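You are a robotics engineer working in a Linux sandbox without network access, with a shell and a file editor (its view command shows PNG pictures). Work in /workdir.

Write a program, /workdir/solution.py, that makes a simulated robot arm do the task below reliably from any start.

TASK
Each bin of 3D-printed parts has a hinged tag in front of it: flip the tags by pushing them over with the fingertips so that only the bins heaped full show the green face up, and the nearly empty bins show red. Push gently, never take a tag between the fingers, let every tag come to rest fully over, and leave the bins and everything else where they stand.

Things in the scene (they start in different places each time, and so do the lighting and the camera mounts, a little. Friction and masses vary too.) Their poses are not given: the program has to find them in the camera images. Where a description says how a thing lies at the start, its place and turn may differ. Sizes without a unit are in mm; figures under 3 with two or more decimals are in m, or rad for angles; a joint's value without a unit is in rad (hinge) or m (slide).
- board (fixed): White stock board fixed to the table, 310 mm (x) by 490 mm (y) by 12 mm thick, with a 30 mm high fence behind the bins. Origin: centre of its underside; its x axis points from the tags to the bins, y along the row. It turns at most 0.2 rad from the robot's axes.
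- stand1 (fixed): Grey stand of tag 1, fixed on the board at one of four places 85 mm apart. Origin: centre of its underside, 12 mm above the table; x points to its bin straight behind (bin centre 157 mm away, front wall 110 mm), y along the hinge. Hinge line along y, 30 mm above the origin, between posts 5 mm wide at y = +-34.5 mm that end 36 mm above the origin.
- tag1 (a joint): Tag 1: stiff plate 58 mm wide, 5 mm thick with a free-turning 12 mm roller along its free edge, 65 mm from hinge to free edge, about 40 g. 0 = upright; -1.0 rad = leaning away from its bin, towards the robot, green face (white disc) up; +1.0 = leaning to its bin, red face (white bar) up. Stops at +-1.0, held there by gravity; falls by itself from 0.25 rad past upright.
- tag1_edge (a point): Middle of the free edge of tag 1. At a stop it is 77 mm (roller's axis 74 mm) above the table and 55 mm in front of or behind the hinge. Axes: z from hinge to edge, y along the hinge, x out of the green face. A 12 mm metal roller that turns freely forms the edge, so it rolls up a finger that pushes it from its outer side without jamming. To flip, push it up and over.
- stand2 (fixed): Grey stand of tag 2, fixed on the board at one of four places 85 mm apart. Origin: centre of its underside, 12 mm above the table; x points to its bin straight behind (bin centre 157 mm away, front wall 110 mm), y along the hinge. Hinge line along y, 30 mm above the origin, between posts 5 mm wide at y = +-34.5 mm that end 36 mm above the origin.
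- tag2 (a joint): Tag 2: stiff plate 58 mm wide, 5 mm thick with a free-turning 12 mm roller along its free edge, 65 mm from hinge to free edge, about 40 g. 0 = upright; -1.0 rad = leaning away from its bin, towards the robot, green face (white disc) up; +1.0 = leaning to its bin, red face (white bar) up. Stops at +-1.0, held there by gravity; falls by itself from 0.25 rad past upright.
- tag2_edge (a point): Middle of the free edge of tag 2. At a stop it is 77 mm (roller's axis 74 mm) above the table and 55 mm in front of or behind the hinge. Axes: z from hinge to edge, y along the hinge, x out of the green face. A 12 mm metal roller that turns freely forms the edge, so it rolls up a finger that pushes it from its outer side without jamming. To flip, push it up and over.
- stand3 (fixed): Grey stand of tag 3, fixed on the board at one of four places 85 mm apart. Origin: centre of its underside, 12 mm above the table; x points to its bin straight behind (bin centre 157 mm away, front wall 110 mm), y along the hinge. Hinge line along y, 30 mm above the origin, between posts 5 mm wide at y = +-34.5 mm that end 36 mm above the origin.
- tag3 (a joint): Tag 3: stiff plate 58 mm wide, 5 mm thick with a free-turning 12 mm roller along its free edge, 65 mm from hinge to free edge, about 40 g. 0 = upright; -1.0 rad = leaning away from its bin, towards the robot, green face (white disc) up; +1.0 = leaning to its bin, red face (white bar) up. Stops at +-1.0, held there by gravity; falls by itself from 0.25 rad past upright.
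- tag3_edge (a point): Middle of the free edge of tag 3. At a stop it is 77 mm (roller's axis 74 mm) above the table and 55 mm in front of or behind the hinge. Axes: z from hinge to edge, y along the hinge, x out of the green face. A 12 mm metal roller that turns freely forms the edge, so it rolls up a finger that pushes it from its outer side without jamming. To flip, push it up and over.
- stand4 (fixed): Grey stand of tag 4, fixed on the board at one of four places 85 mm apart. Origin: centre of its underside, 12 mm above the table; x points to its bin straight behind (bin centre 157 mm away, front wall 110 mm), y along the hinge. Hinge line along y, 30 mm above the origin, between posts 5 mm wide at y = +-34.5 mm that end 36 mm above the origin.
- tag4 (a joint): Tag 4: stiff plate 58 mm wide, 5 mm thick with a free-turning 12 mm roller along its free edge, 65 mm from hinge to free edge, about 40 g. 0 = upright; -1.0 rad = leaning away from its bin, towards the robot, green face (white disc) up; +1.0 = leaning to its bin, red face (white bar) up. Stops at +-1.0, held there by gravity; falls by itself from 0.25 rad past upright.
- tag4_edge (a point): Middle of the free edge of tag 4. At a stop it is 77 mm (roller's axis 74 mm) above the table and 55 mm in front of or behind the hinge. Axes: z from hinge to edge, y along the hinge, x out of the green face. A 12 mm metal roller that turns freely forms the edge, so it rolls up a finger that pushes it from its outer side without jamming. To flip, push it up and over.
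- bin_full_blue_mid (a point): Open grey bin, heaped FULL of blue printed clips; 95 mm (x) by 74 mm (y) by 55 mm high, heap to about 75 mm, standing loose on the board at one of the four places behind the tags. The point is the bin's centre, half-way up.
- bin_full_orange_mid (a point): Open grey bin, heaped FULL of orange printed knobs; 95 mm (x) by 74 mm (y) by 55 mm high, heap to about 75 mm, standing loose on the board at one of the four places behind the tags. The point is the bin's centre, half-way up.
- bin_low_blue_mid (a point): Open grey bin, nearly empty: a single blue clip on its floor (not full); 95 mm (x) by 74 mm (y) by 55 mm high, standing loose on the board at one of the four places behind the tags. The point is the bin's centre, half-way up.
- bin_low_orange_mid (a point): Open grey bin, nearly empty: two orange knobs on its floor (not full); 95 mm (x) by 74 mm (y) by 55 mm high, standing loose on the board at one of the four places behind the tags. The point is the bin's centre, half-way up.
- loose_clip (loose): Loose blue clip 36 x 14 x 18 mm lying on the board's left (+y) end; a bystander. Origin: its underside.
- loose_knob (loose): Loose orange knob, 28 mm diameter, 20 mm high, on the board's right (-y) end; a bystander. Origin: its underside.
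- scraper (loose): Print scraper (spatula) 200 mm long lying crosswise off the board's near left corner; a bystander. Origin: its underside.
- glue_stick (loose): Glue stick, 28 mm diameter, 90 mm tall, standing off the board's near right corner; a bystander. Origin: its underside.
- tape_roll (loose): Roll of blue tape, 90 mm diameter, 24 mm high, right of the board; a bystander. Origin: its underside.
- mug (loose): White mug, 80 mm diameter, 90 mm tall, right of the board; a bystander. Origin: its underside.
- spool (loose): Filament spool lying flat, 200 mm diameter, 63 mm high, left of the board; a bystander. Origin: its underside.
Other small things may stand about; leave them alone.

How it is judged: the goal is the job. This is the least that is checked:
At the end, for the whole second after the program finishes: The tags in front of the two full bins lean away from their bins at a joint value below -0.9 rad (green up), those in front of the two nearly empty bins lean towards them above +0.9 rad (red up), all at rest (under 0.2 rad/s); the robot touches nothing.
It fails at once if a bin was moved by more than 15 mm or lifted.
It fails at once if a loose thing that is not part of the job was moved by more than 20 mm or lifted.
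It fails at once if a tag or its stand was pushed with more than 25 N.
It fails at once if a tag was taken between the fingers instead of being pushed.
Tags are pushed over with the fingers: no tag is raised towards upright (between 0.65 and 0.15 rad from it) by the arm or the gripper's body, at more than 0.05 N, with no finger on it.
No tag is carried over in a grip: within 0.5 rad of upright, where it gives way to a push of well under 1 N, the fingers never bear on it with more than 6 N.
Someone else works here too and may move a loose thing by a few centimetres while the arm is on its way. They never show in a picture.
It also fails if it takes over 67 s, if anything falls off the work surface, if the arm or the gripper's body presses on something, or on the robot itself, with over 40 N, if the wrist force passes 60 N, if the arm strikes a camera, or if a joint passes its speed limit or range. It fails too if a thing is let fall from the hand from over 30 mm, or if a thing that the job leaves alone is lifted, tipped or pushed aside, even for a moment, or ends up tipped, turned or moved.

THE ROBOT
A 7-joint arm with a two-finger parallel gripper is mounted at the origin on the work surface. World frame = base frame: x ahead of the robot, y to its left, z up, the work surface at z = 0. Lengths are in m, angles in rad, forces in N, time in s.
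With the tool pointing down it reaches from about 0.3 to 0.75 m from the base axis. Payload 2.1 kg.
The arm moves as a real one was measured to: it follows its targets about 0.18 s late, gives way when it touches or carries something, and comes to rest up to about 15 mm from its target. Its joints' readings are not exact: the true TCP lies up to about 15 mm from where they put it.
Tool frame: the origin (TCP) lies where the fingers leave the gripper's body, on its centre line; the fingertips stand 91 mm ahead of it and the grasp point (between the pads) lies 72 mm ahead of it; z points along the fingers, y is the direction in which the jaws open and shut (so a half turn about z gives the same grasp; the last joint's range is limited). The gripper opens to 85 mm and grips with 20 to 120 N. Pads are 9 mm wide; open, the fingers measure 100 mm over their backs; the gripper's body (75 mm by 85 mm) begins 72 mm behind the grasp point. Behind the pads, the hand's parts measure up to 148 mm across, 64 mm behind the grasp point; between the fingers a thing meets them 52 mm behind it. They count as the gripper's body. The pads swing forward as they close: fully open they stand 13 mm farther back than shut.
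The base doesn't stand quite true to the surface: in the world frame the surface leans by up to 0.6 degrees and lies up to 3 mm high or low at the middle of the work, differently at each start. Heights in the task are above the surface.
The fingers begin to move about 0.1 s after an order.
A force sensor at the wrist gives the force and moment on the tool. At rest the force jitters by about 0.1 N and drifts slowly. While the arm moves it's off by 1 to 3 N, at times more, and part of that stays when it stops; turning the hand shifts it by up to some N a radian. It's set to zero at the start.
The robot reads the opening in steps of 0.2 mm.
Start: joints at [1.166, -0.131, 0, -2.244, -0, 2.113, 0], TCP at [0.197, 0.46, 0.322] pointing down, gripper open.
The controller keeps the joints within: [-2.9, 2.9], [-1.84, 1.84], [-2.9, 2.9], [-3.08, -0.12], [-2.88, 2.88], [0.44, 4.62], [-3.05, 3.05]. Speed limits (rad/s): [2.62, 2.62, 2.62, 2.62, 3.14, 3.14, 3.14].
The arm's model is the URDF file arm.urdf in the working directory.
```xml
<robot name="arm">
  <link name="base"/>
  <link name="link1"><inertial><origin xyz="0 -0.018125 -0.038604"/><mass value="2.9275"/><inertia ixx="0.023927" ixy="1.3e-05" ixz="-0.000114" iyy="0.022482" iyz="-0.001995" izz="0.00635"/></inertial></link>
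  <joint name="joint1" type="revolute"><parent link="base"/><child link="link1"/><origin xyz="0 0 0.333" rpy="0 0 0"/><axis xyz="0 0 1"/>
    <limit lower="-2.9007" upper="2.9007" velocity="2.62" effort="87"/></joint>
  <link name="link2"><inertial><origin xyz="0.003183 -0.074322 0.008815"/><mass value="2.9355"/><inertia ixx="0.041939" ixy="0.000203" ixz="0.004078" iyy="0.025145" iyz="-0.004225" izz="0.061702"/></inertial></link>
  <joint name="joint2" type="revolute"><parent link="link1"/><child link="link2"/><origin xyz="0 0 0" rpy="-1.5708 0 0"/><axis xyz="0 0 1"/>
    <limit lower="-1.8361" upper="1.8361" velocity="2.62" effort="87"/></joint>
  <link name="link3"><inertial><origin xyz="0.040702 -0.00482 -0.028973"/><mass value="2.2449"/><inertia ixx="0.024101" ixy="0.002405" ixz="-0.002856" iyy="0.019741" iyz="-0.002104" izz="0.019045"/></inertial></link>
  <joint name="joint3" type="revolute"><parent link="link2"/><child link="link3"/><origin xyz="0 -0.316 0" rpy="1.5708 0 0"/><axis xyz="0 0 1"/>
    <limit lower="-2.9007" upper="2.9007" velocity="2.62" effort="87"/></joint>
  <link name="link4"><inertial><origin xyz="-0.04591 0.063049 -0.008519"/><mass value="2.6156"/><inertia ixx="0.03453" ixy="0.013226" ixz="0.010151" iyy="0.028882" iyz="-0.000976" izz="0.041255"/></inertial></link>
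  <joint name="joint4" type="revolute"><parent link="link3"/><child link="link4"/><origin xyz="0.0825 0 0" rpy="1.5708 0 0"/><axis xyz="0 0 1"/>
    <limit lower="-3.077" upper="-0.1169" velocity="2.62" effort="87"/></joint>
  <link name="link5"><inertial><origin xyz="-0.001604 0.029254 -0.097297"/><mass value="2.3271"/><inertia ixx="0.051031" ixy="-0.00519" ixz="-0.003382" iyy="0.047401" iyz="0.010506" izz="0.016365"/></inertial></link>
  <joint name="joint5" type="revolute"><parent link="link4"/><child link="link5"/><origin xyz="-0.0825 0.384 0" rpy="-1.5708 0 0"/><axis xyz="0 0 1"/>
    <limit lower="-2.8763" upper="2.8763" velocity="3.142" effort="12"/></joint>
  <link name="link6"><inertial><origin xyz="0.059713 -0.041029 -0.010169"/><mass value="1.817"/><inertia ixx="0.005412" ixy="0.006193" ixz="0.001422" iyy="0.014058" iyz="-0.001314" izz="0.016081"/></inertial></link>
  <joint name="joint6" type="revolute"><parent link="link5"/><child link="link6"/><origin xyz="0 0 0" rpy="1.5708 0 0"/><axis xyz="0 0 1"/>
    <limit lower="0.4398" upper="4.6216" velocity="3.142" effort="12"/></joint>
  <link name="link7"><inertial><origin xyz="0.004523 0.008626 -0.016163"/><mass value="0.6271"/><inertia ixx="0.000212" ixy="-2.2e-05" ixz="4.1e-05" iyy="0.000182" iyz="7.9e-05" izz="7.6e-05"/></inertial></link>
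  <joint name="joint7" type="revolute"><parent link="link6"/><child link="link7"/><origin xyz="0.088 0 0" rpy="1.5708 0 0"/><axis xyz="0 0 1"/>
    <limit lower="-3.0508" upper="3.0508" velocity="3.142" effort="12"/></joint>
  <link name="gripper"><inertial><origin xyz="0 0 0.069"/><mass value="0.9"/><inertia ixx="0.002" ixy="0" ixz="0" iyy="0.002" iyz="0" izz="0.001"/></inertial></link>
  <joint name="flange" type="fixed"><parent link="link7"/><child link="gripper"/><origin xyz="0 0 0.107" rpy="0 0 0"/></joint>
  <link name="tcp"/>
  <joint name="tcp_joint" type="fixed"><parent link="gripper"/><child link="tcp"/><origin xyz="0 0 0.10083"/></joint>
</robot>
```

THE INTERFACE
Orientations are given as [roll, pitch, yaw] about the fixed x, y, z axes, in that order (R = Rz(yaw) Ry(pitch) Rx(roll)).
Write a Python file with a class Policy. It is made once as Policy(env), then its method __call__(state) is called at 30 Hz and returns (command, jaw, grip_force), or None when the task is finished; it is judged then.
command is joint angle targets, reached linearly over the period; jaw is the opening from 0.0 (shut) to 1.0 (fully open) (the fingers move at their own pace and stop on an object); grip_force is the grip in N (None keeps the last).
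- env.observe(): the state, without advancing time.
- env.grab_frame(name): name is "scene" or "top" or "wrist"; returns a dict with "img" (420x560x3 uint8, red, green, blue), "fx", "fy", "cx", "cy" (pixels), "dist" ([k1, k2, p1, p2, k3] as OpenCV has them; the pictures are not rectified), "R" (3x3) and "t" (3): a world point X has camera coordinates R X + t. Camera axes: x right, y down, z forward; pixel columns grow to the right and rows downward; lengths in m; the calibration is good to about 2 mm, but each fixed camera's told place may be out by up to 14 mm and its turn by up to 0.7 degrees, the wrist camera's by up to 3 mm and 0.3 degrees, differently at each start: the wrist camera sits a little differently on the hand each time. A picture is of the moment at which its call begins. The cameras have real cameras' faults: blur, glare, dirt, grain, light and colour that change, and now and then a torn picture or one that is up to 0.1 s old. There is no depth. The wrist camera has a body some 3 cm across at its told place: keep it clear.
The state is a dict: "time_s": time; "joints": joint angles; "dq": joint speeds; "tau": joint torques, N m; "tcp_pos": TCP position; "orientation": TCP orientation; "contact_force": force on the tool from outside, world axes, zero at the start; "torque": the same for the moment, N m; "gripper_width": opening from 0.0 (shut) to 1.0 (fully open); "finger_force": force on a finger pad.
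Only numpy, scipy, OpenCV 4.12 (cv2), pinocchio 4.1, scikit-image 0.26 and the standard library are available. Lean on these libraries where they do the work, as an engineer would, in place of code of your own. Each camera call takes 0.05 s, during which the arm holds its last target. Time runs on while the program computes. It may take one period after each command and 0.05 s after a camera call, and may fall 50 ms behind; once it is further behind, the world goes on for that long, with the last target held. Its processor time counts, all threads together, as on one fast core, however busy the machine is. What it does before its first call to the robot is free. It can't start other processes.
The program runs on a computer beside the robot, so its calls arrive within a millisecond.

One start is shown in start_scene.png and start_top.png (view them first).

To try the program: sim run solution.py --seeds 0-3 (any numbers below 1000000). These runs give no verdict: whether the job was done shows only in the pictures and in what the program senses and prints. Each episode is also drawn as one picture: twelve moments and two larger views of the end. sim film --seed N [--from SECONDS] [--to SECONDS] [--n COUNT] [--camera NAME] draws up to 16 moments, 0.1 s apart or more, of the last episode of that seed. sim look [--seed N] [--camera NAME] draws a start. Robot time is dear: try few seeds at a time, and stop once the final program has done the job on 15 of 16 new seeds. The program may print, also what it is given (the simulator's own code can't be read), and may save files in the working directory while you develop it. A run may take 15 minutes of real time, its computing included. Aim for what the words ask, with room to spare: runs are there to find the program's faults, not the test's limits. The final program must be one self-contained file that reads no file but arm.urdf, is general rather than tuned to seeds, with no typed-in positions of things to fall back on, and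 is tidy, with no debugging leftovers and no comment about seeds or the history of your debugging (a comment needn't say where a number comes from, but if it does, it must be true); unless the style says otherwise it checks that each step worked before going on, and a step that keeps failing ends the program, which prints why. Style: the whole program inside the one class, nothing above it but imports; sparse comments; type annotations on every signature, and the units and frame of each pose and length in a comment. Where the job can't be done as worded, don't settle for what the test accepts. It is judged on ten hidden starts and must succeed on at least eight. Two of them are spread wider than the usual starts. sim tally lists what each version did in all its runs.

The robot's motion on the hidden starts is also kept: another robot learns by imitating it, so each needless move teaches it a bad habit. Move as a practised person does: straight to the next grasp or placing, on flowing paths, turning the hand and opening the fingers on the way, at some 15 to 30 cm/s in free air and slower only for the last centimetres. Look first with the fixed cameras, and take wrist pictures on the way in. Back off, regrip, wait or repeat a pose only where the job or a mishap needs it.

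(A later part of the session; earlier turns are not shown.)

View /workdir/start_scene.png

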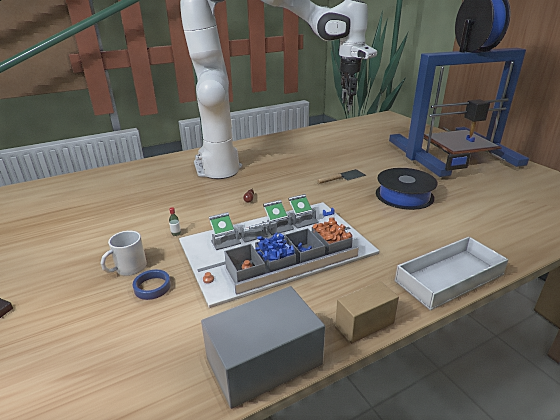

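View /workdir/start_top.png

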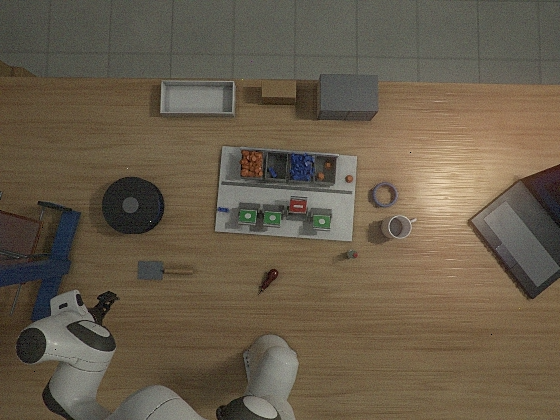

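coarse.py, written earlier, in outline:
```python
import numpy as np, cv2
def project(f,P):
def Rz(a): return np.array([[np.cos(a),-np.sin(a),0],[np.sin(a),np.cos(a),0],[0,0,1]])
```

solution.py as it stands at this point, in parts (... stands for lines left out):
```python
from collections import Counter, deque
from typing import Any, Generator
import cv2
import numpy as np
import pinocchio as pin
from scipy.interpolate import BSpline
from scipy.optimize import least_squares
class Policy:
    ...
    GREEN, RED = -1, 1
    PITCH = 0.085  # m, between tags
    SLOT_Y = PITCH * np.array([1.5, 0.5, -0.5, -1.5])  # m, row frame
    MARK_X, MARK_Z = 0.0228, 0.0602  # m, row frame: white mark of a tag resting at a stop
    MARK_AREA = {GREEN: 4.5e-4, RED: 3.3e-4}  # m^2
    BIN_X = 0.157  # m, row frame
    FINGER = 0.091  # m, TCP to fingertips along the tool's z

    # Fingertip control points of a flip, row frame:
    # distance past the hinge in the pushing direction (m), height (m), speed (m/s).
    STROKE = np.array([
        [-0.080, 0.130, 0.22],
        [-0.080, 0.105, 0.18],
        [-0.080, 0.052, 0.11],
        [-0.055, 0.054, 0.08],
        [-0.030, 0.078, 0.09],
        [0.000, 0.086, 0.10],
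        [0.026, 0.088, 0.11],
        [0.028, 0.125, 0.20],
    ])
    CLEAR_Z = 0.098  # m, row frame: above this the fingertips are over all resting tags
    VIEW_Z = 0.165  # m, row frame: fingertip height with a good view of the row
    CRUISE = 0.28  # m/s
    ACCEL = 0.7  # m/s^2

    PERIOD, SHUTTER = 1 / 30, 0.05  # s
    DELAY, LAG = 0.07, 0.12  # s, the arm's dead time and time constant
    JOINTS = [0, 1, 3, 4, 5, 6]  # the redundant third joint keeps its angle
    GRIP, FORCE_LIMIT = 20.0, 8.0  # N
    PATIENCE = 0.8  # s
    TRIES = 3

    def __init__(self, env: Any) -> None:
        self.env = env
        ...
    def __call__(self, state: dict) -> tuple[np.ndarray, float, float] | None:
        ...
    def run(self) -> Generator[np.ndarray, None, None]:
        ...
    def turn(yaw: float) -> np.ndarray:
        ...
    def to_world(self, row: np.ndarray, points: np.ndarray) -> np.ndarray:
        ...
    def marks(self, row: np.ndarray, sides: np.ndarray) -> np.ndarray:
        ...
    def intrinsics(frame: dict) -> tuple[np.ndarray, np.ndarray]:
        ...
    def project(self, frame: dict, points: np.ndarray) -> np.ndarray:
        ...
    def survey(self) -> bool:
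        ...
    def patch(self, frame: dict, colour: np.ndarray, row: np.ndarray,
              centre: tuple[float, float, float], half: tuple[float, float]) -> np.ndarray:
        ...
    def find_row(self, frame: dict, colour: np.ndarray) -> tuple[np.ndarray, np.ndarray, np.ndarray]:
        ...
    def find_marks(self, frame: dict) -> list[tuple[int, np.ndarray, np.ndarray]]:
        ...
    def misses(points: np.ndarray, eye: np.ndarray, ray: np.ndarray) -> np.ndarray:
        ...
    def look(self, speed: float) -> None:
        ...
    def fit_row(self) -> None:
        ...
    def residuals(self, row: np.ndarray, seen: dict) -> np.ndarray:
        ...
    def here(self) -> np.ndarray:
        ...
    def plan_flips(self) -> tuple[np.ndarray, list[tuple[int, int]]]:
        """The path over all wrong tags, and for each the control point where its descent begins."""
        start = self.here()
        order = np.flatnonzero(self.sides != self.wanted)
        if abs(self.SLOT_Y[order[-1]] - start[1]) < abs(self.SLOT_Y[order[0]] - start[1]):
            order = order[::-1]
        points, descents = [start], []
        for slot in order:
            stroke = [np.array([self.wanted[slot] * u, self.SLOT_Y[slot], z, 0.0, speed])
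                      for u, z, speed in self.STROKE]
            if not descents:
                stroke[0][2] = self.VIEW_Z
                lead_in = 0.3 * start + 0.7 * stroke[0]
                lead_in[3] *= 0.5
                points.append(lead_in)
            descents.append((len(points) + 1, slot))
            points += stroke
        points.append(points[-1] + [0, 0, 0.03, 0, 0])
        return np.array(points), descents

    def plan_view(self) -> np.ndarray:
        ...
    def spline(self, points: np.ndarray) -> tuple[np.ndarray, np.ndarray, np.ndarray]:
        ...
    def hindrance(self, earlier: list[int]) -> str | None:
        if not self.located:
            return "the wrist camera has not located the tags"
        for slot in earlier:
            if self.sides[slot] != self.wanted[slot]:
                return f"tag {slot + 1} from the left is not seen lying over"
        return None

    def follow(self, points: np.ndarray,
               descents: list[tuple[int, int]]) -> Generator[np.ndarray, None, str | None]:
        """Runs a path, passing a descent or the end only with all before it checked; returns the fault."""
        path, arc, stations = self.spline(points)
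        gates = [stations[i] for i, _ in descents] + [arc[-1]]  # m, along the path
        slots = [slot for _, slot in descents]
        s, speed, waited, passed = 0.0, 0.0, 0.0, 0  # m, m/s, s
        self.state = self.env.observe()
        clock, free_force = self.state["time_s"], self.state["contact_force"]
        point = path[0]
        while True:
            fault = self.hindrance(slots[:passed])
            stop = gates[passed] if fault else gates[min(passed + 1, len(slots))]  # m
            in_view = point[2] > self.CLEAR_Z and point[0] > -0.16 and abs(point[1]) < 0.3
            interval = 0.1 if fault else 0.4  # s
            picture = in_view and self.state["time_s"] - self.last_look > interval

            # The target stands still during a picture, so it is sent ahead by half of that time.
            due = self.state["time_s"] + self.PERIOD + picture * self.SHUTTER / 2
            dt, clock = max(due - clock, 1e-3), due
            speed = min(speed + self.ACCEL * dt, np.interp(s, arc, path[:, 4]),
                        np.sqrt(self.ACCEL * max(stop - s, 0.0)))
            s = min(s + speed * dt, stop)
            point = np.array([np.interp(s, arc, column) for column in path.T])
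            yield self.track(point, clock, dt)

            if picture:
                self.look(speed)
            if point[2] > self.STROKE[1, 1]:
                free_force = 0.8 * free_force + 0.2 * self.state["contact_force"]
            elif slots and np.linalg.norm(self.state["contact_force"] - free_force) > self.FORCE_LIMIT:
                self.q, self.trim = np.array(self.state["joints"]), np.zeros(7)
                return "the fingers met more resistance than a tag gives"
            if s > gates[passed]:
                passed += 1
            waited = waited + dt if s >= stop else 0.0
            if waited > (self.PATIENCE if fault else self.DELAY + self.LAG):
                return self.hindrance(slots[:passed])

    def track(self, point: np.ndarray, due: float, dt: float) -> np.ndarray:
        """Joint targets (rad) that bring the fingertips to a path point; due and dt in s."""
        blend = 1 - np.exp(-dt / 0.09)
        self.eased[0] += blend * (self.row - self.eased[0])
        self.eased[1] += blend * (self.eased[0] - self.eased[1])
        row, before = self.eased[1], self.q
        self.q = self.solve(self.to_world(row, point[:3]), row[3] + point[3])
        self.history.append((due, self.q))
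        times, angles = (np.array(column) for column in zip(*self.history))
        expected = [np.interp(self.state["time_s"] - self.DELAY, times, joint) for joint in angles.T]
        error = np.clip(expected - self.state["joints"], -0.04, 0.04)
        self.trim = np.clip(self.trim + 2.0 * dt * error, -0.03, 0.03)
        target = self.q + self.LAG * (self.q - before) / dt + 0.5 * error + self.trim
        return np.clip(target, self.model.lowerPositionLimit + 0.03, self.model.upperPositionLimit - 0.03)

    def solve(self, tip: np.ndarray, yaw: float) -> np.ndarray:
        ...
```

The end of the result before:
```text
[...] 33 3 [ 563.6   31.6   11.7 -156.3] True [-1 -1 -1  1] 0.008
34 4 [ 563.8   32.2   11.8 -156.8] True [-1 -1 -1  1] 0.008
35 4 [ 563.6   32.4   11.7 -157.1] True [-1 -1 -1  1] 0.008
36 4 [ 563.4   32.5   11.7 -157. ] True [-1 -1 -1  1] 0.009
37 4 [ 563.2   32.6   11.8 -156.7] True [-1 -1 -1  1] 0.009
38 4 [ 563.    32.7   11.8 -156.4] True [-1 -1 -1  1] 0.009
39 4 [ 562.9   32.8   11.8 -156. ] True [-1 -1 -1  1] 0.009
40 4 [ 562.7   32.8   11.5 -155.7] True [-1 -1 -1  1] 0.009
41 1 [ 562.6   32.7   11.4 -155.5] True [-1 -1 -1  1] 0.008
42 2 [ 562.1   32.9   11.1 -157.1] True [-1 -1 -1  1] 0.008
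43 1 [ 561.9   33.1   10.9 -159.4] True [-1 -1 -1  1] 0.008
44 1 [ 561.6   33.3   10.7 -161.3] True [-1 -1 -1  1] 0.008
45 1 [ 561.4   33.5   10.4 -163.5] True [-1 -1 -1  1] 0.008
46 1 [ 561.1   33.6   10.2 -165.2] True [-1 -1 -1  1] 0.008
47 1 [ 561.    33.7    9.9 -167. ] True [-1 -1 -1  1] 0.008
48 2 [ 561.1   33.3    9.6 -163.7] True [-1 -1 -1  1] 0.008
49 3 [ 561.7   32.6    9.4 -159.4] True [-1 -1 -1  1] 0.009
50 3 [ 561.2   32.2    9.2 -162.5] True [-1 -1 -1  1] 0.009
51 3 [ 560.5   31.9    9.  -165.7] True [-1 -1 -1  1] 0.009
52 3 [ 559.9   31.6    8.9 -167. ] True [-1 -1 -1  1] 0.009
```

```bash
cd /workdir; python - <<'E'
s=open('solution.py').read()
s=s.replace("        point = path[0]\n","        point = path[0]\n        self.q = self.solve(self.to_world(self.eased[1], point[:3]), self.eased[1, 3] + point[3])\n")
open('solution.py','w').write(s)
E
cat > tail.py <<'E'

import pickle
Base=Policy
class Policy(Base):
    def __init__(s,env):
        s.L=[];s.F=[];s.pt=None
        super().__init__(env)
    def track(s,point,due,dt):
        s.pt=point; return super().track(point,due,dt)
    def find_marks(s,f):
        r=super().find_marks(f); s.F.append((s.state,f,r)); return r
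    def __call__(s,st):
        r=super().__call__(st)
        s.L.append(dict(st=st,cmd=None if r is None else r[0],pt=s.pt,row=s.row.copy(),loc=s.located,sides=s.sides.copy(),q=s.q))
        if r is None:
            name='r_%d_%d'%tuple(np.round(s.rough[:2]*1e3)); print(name,'rough',s.rough.round(3),'diff',((s.row-s.rough)*1e3).round(),s.L[0]['sides'],s.wanted)
            pickle.dump((s.L,s.F),open(f'/workdir/data/{name}.pkl','wb'))
        return r
E
cat solution.py tail.py > dev.py; sim run dev.py --seeds 1-2
```

```text
seed 1: ran (11.2 s, 0.1 s of it while the program computed)
  peaks (forces smoothed over 0.04 s; joint_speed as a share of its limit): {'wrist_N': 2.72, 'joint_speed': 0.26}
  printed:
    Done: the full bins show green, the nearly empty ones red.
    r_518_27 rough [0.518 0.027 0.    0.18 ] diff [ 15. -32.   7. -34.] [ 1 -1 -1 -1] [-1 -1  1  1]
seed 2: ran (6.73 s, 0.1 s of it while the program computed)
  peaks (forces smoothed over 0.04 s; joint_speed as a share of its limit): {'wrist_N': 1.92, 'joint_speed': 0.28}
  printed:
    Done: the full bins show green, the nearly empty ones red.
    r_514_-125 rough [ 0.514 -0.125  0.    -0.14 ] diff [-10. -13.   5.   7.] [ 1 -1 -1 -1] [ 1 -1  1 -1]
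seed 1 drawn, picture: /workdir/pics/film_5_1.png
seed 2 drawn, picture: /workdir/pics/film_5_2.png
2 run
```

View /workdir/pics/film_5_1.png

```bash
cd /workdir; python -c "import matplotlib" ; cat > an.py <<'E'
import pickle,sys,cv2,numpy as np
from coarse import Rz
L,F=pickle.load(open(f'data/{sys.argv[1]}.pkl','rb'))
t=np.array([l['st']['time_s'] for l in L]);P=np.array([l['st']['tcp_pos'] for l in L])-[0,0,.091]
loc=np.array([(p-l['row'][:3])@Rz(l['row'][3]) for p,l in zip(P,L)]); ref=np.array([l['pt'][:3] for l in L])
v=np.linalg.norm(np.diff(P,axis=0),axis=1)/np.diff(t); Fo=np.array([l['st']['contact_force'] for l in L])
im=np.full((1000,1600,3),255,np.uint8)
def pl(x,y,c,w=1): cv2.polylines(im,[np.c_[x,y].astype(np.int32)],False,c,w,cv2.LINE_AA)
X=lambda x:500+x*4000;Z=lambda z:700-z*3000*4/3+150
pl(X(ref[:,0]),Z(ref[:,2]),(200,150,0));pl(X(loc[:,0]),Z(loc[:,2]),(0,0,255))
for a in (-1,-.5,0,.5,1):
    x,z=.059*np.sin(a),.042+.059*np.cos(a);cv2.circle(im,(int(X(x)),int(Z(z))),24,(90,90,90));pl(X(np.array([0,x])),Z(np.array([.042,z])),(90,90,90))
pl(X(np.array([.11,.11])),Z(np.array([.02,.087])),(0,0,0),2)
pl(1300+loc[:,0]*1500,500-loc[:,1]*1000,(0,0,255));pl(1300+ref[:,0]*1500,500-ref[:,1]*1000,(200,150,0))
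T=lambda t:t*130
pl(T(t[1:]),990-v*800,(0,120,0))
for y in (.1,.2,.3): pl([0,1600],[990-y*800]*2,(200,200,200))
for st,f,r in F: cv2.putText(im,str(len(r)),(int(T(st['time_s'])),998),0,.4,(255,0,0))
cv2.imwrite('v.png',im)
pv=None
for l,p in zip(L,loc):
    k=(l['loc'],tuple(l['sides']),tuple((l['row']*1e3).round()))
    if k!=pv: print('%.2f'%l['st']['time_s'],(p*1e3).round(),l['loc'],l['sides'],(l['row']*1e3).round(1))
    pv=k
ims=[]
for st,f,r in F[:36]:
    a=f['img'].copy()
    for s,e,d in r:
        c=f['R']@d; cv2.circle(a,(int(f['fx']*c[0]/c[2]+f['cx']),int(f['fy']*c[1]/c[2]+f['cy'])),7,(0,0,255),-1)
    a=cv2.resize(a,(280,210));cv2.putText(a,'%.2f'%st['time_s'],(3,15),0,.5,(0,0,255),2);ims.append(a)
ims+=[ims[0]*0]*(-len(ims)%6)
cv2.imwrite('w.png',np.vstack([np.hstack(ims[i:i+6]) for i in range(0,len(ims),6)])[...,::-1])
E
python an.py r_518_27
```

View /workdir/v.png

View /workdir/w.png

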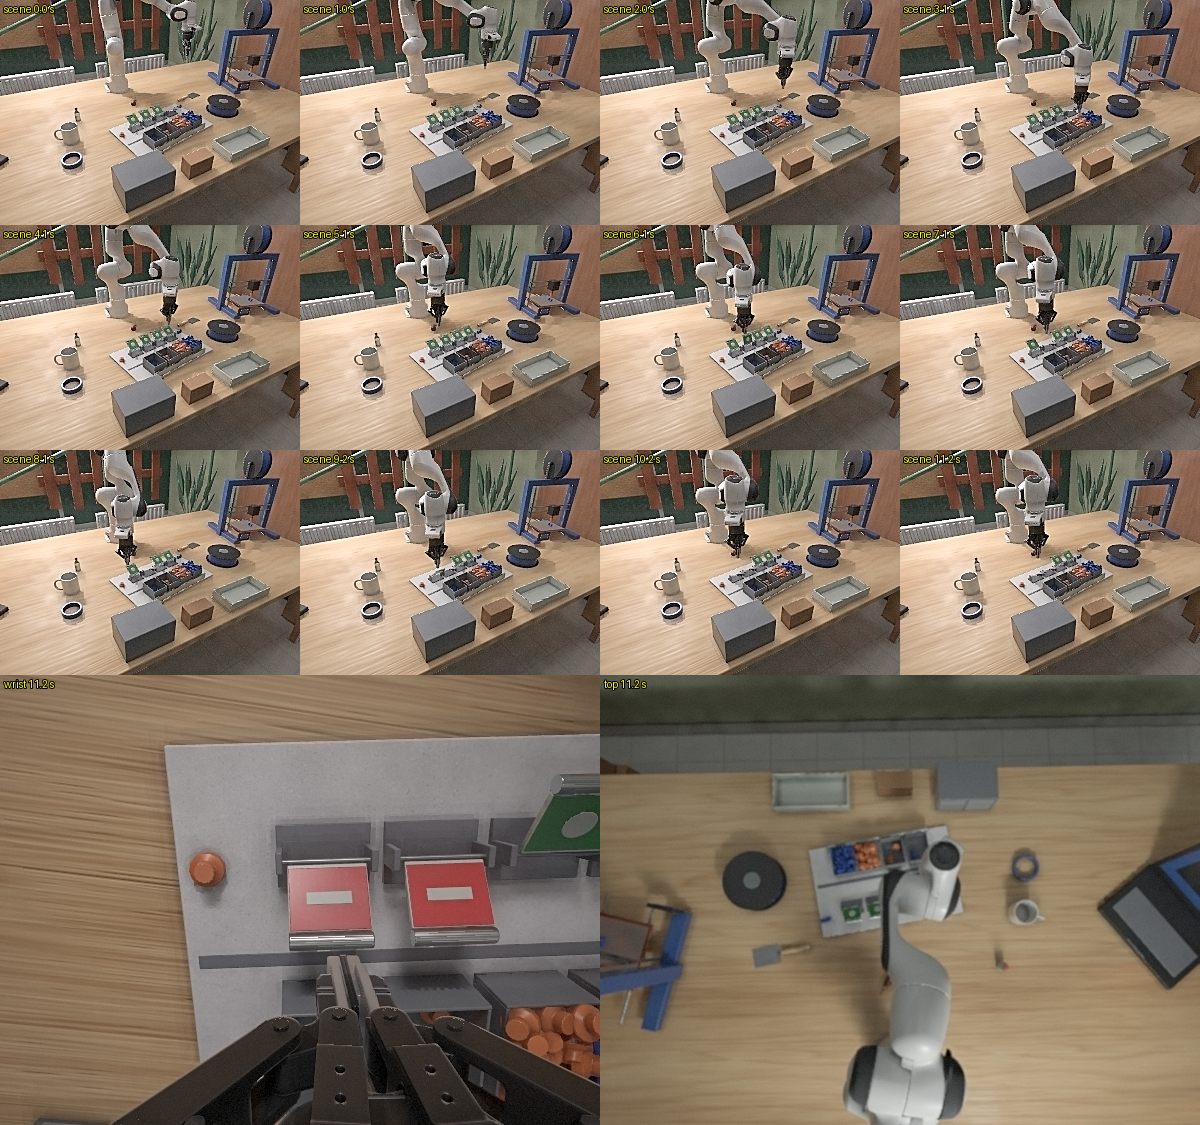

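```text
0.00 [-238.  483.  232.] False [ 1 -1 -1 -1] [518.1  27.2   0.  180. ]
1.32 [-100.  318.  181.] False [ 1 -1 -1 -1] [535.1   8.9  20.9 169.2]
1.47 [-83. 298. 179.] False [ 1 -1 -1 -1] [541.6   1.1  13.8 167.7]
1.62 [-44. 262. 184.] False [ 1 -1 -1 -1] [540.8   2.3  14.3 174.3]
1.77 [-14. 228. 193.] False [ 1 -1 -1 -1] [545.4  -4.5   7.2 168.3]
1.92 [ 15. 197. 175.] False [ 1 -1 -1 -1] [540.4  -1.3  14.3 172.3]
2.07 [ 38. 175. 161.] False [ 1 -1 -1 -1] [539.7  -1.7  14.  172.6]
2.22 [ 60. 153. 153.] True [ 1 -1 -1 -1] [538.9  -2.5  12.9 168.6]
2.53 [ 83. 128. 115.] True [ 1 -1 -1 -1] [538.7  -3.   12.2 170.5]
4.08 [-23. 125.  95.] True [-1 -1 -1 -1] [537.9  -0.9  11.2 161.8]
4.53 [-44.  70. 130.] True [-1 -1 -1 -1] [537.6  -5.2   7.4 157.6]
4.98 [-73. -23. 125.] True [-1 -1 -1 -1] [535.9  -3.1   7.9 164.6]
5.23 [-85. -51. 113.] True [-1 -1 -1 -1] [535.2  -2.4   7.5 163.4]
6.75 [ 25. -40.  92.] True [-1 -1  1 -1] [534.8  -3.7   7.9 159.5]
7.20 [ -2. -81. 127.] True [-1 -1  1 -1] [534.   -3.8   7.4 159.3]
9.23 [  22. -125.   92.] True [-1 -1  1  1] [533.7  -3.9   6.9 151.4]
9.68 [  32. -128.  155.] True [-1 -1  1  1] [533.4  -4.7   6.7 146.5]
Traceback (most recent call last):
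  File "<string>", line 1, in <module>
    import matplotlib
ModuleNotFoundError: No module named 'matplotlib'
```

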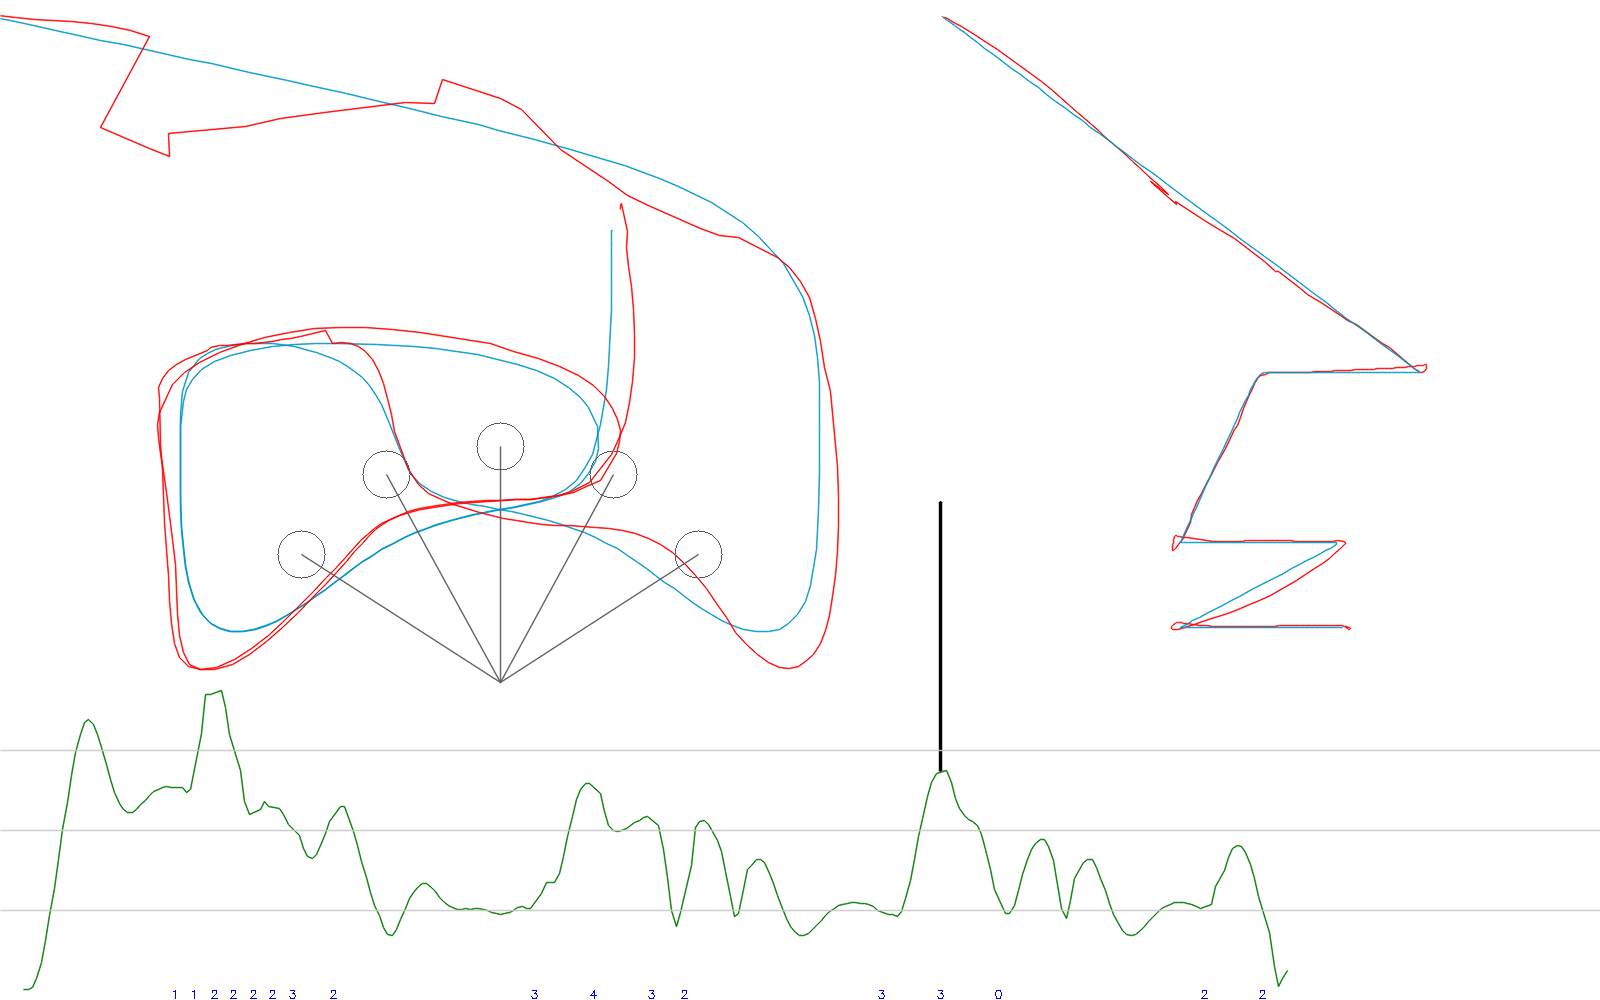

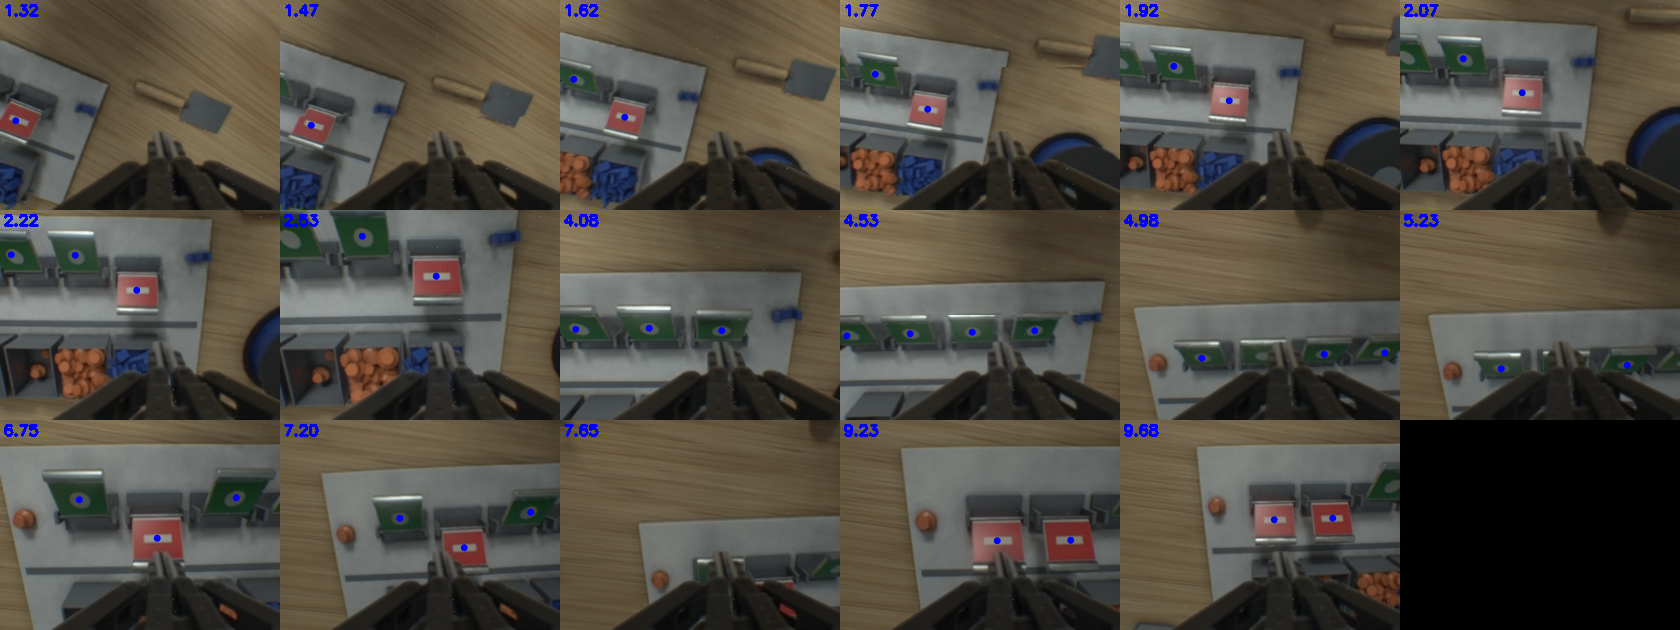

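```bash
cd /workdir; cat > armfit.py <<'E'
import pickle,numpy as np
from scipy.optimize import least_squares
runs=[]
o,yaw,log,fr=pickle.load(open('data/m0.pkl','rb'))
runs.append(([l[0]['time_s'] for l in log],[l[0]['joints'] for l in log],[l[2] for l in log]))
for n in ('r_518_27','r_514_-125'):
    L,F=pickle.load(open(f'data/{n}.pkl','rb'));L=L[:-1]
    runs.append(([l['st']['time_s'] for l in L],[l['st']['joints'] for l in L],[l['cmd'] for l in L]))
h=1/240
def sim(p,t,q,c):
    d,m,b,f=p
    tt=np.ravel(np.c_[t[1:]-1/30+1e-5,t[1:]]); cc=np.ravel(np.c_[np.r_[c[0],c[:-2]],c[:-1]])
    T=np.arange(t[0],t[-1]+h,h);u=np.interp(T-d,tt,cc);x=q[0];v=0;out=[]
    for ui in u:
        out.append(x); a=m*v/h+(ui-x); a=np.sign(a)*max(abs(a)-f,0); v=a/(m/h+b); x+=v*h
    return np.interp(t,T,out)
if __name__=='__main__':
  for t,q,c in runs:
    t,q,c=map(np.array,(t,q,c));print()
    for j in (0,1,3,5,6):
        r=least_squares(lambda p:sim(p,t,q[:,j],c[:,j])-q[:,j],[.04,.005,.14,.02],bounds=(0,1),diff_step=1e-2)
        print(j,r.x.round(4),'rms',np.std(r.fun).round(4))
E
python armfit.py
```

```text

0 [0.031  0.0067 0.1266 0.0138] rms 0.0041
1 [0.0117 0.0179 0.2233 0.0184] rms 0.0085
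3 [0.0442 0.0091 0.1795 0.0288] rms 0.0043
5 [0.0442 0.006  0.1834 0.0147] rms 0.0076
6 [0.0603 0.001  0.1343 0.0227] rms 0.0031

0 [0.0294 0.0052 0.1519 0.0115] rms 0.0036
1 [0.0373 0.0127 0.1566 0.0258] rms 0.0115
3 [0.1178 0.     0.1596 0.0114] rms 0.0078
5 [0.0759 0.0074 0.0955 0.0225] rms 0.0082
6 [0.0643 0.0044 0.1389 0.0208] rms 0.0036

0 [0.0292 0.0011 0.1643 0.0101] rms 0.0036
1 [0.0179 0.0187 0.1958 0.0267] rms 0.0131
3 [0.0904 0.0034 0.1845 0.0112] rms 0.0067
5 [0.054  0.0075 0.1152 0.019 ] rms 0.0095
6 [0.0202 0.0002 0.1982 0.0194] rms 0.0026
```

```bash
cd /workdir; cat > arm.py <<'E'
import numpy as np, pinocchio as pin
m=pin.buildModelFromUrdf('arm.urdf');d=m.createData();fid=m.getFrameId('gripper')
class Arm:
    def __init__(s,p,q): s.p=p;s.q=q.copy();s.v=np.zeros(7)
    def step(s,u,h):
        p=s.p;J=pin.computeFrameJacobian(m,d,s.q,fid,pin.LOCAL_WORLD_ALIGNED);M=pin.crba(m,d,s.q);M=np.triu(M)+np.triu(M,1).T+np.eye(7)*p[1]
        K=np.diag(p[2:9])+J.T@np.diag([p[9]]*3+[p[10]]*3)@J; D=np.diag(p[11:18])+J.T@np.diag([p[18]]*3+[p[19]]*3)@J
        fr=np.diag(p[20:27]/np.maximum(abs(s.v),.004))
        s.v=np.linalg.solve(M/h+D+fr,M@s.v/h+K@(u-s.q));s.q=s.q+h*s.v
if __name__=='__main__':
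    from armfit import runs
    from scipy.optimize import least_squares
    h=1/120
    def sim(p,t,q,c):
        tt=np.ravel(np.c_[t[1:]-1/30+1e-5,t[1:]]);T=np.arange(t[0],t[-1]+h,h)
        U=np.array([np.interp(T-p[0],tt,np.ravel(np.c_[np.r_[c[0,j],c[:-2,j]],c[:-1,j]])) for j in range(7)]).T
        a=Arm(p,q[0]);o=[]
        for u in U:o.append(a.q);a.step(u,h)
        o=np.array(o);return np.array([np.interp(t,T,o[:,j]) for j in range(7)]).T
    R=[tuple(map(np.array,r)) for r in runs]
    p0=np.r_[.03,.1,40,30,50,25,35,25,10,400,15,4,6,5,5,3,2,1,37,2,[.5]*7]
    r=least_squares(lambda x:np.r_[np.concatenate([(sim(p0*np.exp(x),*a)-a[1]).ravel() for a in R]),.01*x],0*p0,diff_step=None,max_nfev=15)
    p=p0*np.exp(r.x);print(p.round(3),np.std(r.fun));np.save('p.npy',p)
E
time python arm.py
```

```text
[4.30000e-02 4.00000e-02 4.12090e+01 2.51350e+01 4.19700e+01 3.01510e+01
 6.58730e+01 2.45520e+01 2.74190e+01 4.27635e+02 1.52020e+01 6.63800e+00
 5.74200e+00 7.32200e+00 7.29000e+00 3.02600e+00 2.81500e+00 4.45700e+00
 4.27220e+01 1.84800e+00 9.20000e-01 1.15300e+00 6.93000e-01 1.50800e+00
 1.88900e+00 4.08000e-01 9.64000e-01] 0.002845675102576954

real	0m51.427s
user	0m55.982s
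sys	0m0.096s
```

```bash
cd /workdir; python - <<'E'
s=open('solution.py').read()
a=s.index("        [-0.080, 0.130, 0.22]");b=s.index("    ])\n    CLEAR_Z")
s=s[:a]+"""        [-0.084, 0.140, 0.20],
        [-0.084, 0.085, 0.14],
        [-0.080, 0.054, 0.09],
        [-0.055, 0.055, 0.08],
        [-0.030, 0.076, 0.09],
        [0.000, 0.084, 0.10],
        [0.028, 0.088, 0.12],
        [0.030, 0.135, 0.19],
"""+s[b:]
s=s.replace("CLEAR_Z = 0.098","CLEAR_Z = 0.100").replace("CRUISE = 0.28","CRUISE = 0.26")
s=s.replace("descents.append((len(points) + 1, slot))","descents.append((len(points), slot))")
s=s.replace("""        gates = [stations[i] for i, _ in descents] + [arc[-1]]  # m, along the path
""","""        low = path[:, 2] < self.CLEAR_Z + 0.008
        gates = [arc[low & (arc > stations[i])][0] for i, _ in descents] + [arc[-1]]  # m, along the path
""")
s=s.replace("point[2] > self.STROKE[1, 1]","point[2] > self.CLEAR_Z")
s=s.replace("""    DELAY, LAG = 0.07, 0.12  # s, the arm's dead time and time constant
""","""    LEAD, DELAY = 0.07, 0.14  # s: the part of the arm's lag that is made up for, and the rest
    KP, KI = 0.5, 1.0  # 1, 1/s: feedback on the joints
""")
s=s.replace("self.DELAY + self.LAG","2 * self.DELAY").replace("self.LAG *","self.LEAD *").replace("2.0 * dt * error","self.KI * dt * error").replace("0.5 * error","self.KP * error")
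s=s.replace("1 - np.exp(-dt / 0.09)","1 - np.exp(-dt / (0.1 if self.located else 0.2))")
s=s.replace("""        for slot in earlier:
""","""        if np.linalg.norm(self.eased[1, :3] - self.row[:3]) > 0.008:
            return "the wrist camera's fix of the tags does not settle"
        for slot in earlier:
""")
open('solution.py','w').write(s)
E
cat > loop.py <<'E'
import numpy as np,pickle,pinocchio as pin,cv2,sys,itertools
from arm import Arm
from coarse import Rz
from solution import Policy
from scipy.spatial import cKDTree
p0=np.load('p.npy');q0=np.array([1.166,-.132,0,-2.243,0,2.1126,0])
class Env:
    def __init__(s,fs):
        p=p0.copy();p[20:]*=fs;s.a=Arm(p,q0);s.t=0;s.u=q0.copy();s.buf=[q0]*3;s.Q=[]
    def adv(s,u,n):
        for k in range(n):
            s.buf.append(s.u+(u-s.u)*(k+1)/n);s.a.step(s.buf[-6] if len(s.buf)>5 else q0,1/120);s.t+=1/120;s.Q.append(s.a.q)
        s.u=u
    def observe(s): return dict(time_s=s.t,joints=s.a.q.copy(),contact_force=np.zeros(3))
def go(row,sides,want,fs=1,**kw):
    class P(Policy):
        def survey(s):
            s.row=np.array(row);s.eased=np.array([row,row]);s.sides=np.array(sides);s.wanted=np.array(want);s.n=0;return True
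        def look(s,v):
            s.last_look=e.t;e.adv(e.u,6);s.state=e.observe();s.n+=1;s.located=s.n>3
            for k in range(4):
                if abs(s.pt[1]-s.SLOT_Y[k])<.005 and s.pt[0]*s.wanted[k]>.01 and s.pt[2]<.12: s.sides[k]=s.wanted[k]
        def track(s,pt,a,b): s.pt=pt;ref.append(pt[:3]);return super().track(pt,a,b)
    for k,v in kw.items(): setattr(P,k,v)
    e=Env(fs);ref=[];p=P(e)
    import io,contextlib
    with contextlib.redirect_stdout(io.StringIO()):
        while (r:=p(e.observe())) is not None: e.adv(r[0],4)
    T=[]
    for q in e.Q:
        pin.framesForwardKinematics(p.model,p.data,q);M=p.data.oMf[p.tcp];T.append((M.translation+.091*M.rotation[:,2]-row[:3])@Rz(row[3]))
    T=np.array(T);ref=np.array(ref);u=np.linspace(0,len(ref)-1,8000);D=np.array([np.interp(u,np.arange(len(ref)),c) for c in ref.T]).T
    dev=cKDTree(D).query(T)[0][T[:,2]<.105]
    return T,ref,dev,np.array(e.Q)
cases=[([.53,0,0,.15],[1,-1,-1,-1],[-1,-1,1,1]),([.57,-.12,0,-.2],[-1,-1,-1,1],[1,-1,1,-1]),([.45,.1,0,0],[-1,1,-1,-1],[1,-1,1,-1])]
if __name__=='__main__':
  for le,de,kp,ki in [(0,.2,0,0),(.07,.14,0,0),(.12,.1,0,0),(0,.2,.5,0),(.07,.14,.5,0),(.07,.14,.5,1),(.07,.14,1,0),(.07,.17,1,0),(.07,.17,.5,1),(.04,.2,.5,1),(.04,.18,1,0),(.1,.13,.5,0),(.1,.13,1,0),(.1,.13,1.5,0),(.1,.16,1,0),(.14,.1,1,0)]:
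    o=[]
    for fs in (.6,1,1.8):
        R=[go(*c,fs=fs,LEAD=le,DELAY=de,KP=kp,KI=ki) for c in cases];dv=np.concatenate([r[2] for r in R])*1e3
        o.append('%.1f/%.1f acc %.2f'%(dv.mean(),dv.max(),np.mean([np.linalg.norm(np.diff(r[0][::4],2,axis=0),axis=1).mean()*900 for r in R])))
    print(le,de,kp,ki,o)
E
python loop.py
```

```text
0 0.2 0 0 ['3.6/9.4 acc 0.31', '4.9/12.6 acc 0.32', '7.8/19.0 acc 0.33']
0.07 0.14 0 0 ['3.7/8.8 acc 0.34', '4.8/11.6 acc 0.34', '7.4/18.0 acc 0.35']
0.12 0.1 0 0 ['4.2/9.8 acc 0.38', '5.1/10.9 acc 0.38', '7.3/16.4 acc 0.38']
0 0.2 0.5 0 ['2.5/7.0 acc 0.31', '3.5/10.9 acc 0.33', '5.7/19.2 acc 0.36']
0.07 0.14 0.5 0 ['2.6/6.3 acc 0.34', '3.5/9.0 acc 0.35', '5.5/17.6 acc 0.38']
0.07 0.14 0.5 1 ['3.7/7.7 acc 0.34', '4.2/8.7 acc 0.35', '5.6/13.6 acc 0.39']
0.07 0.14 1 0 ['2.0/4.8 acc 0.34', '2.8/6.9 acc 0.37', '4.4/13.3 acc 0.43']
0.07 0.17 1 0 ['2.0/6.1 acc 0.33', '2.8/8.2 acc 0.35', '4.5/13.0 acc 0.41']
0.07 0.17 0.5 1 ['4.9/11.8 acc 0.32', '5.2/12.5 acc 0.33', '6.5/14.0 acc 0.37']
0.04 0.2 0.5 1 ['4.9/12.2 acc 0.30', '5.2/12.7 acc 0.32', '6.5/14.3 acc 0.36']
0.04 0.18 1 0 ['2.0/6.1 acc 0.33', '2.8/7.9 acc 0.35', '4.5/14.1 acc 0.41']
0.1 0.13 0.5 0 ['2.6/5.9 acc 0.35', '3.5/8.5 acc 0.36', '5.4/15.7 acc 0.39']
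0.1 0.13 1 0 ['2.0/4.8 acc 0.35', '2.8/6.8 acc 0.37', '4.4/11.4 acc 0.43']
0.1 0.13 1.5 0 ['1.7/4.7 acc 0.37', '2.4/6.3 acc 0.42', '3.7/9.1 acc 0.52']
0.1 0.16 1 0 ['2.0/5.9 acc 0.33', '2.8/8.0 acc 0.36', '4.4/12.2 acc 0.41']
0.14 0.1 1 0 ['2.2/6.1 acc 0.39', '2.9/6.9 acc 0.41', '4.3/10.1 acc 0.46']
```

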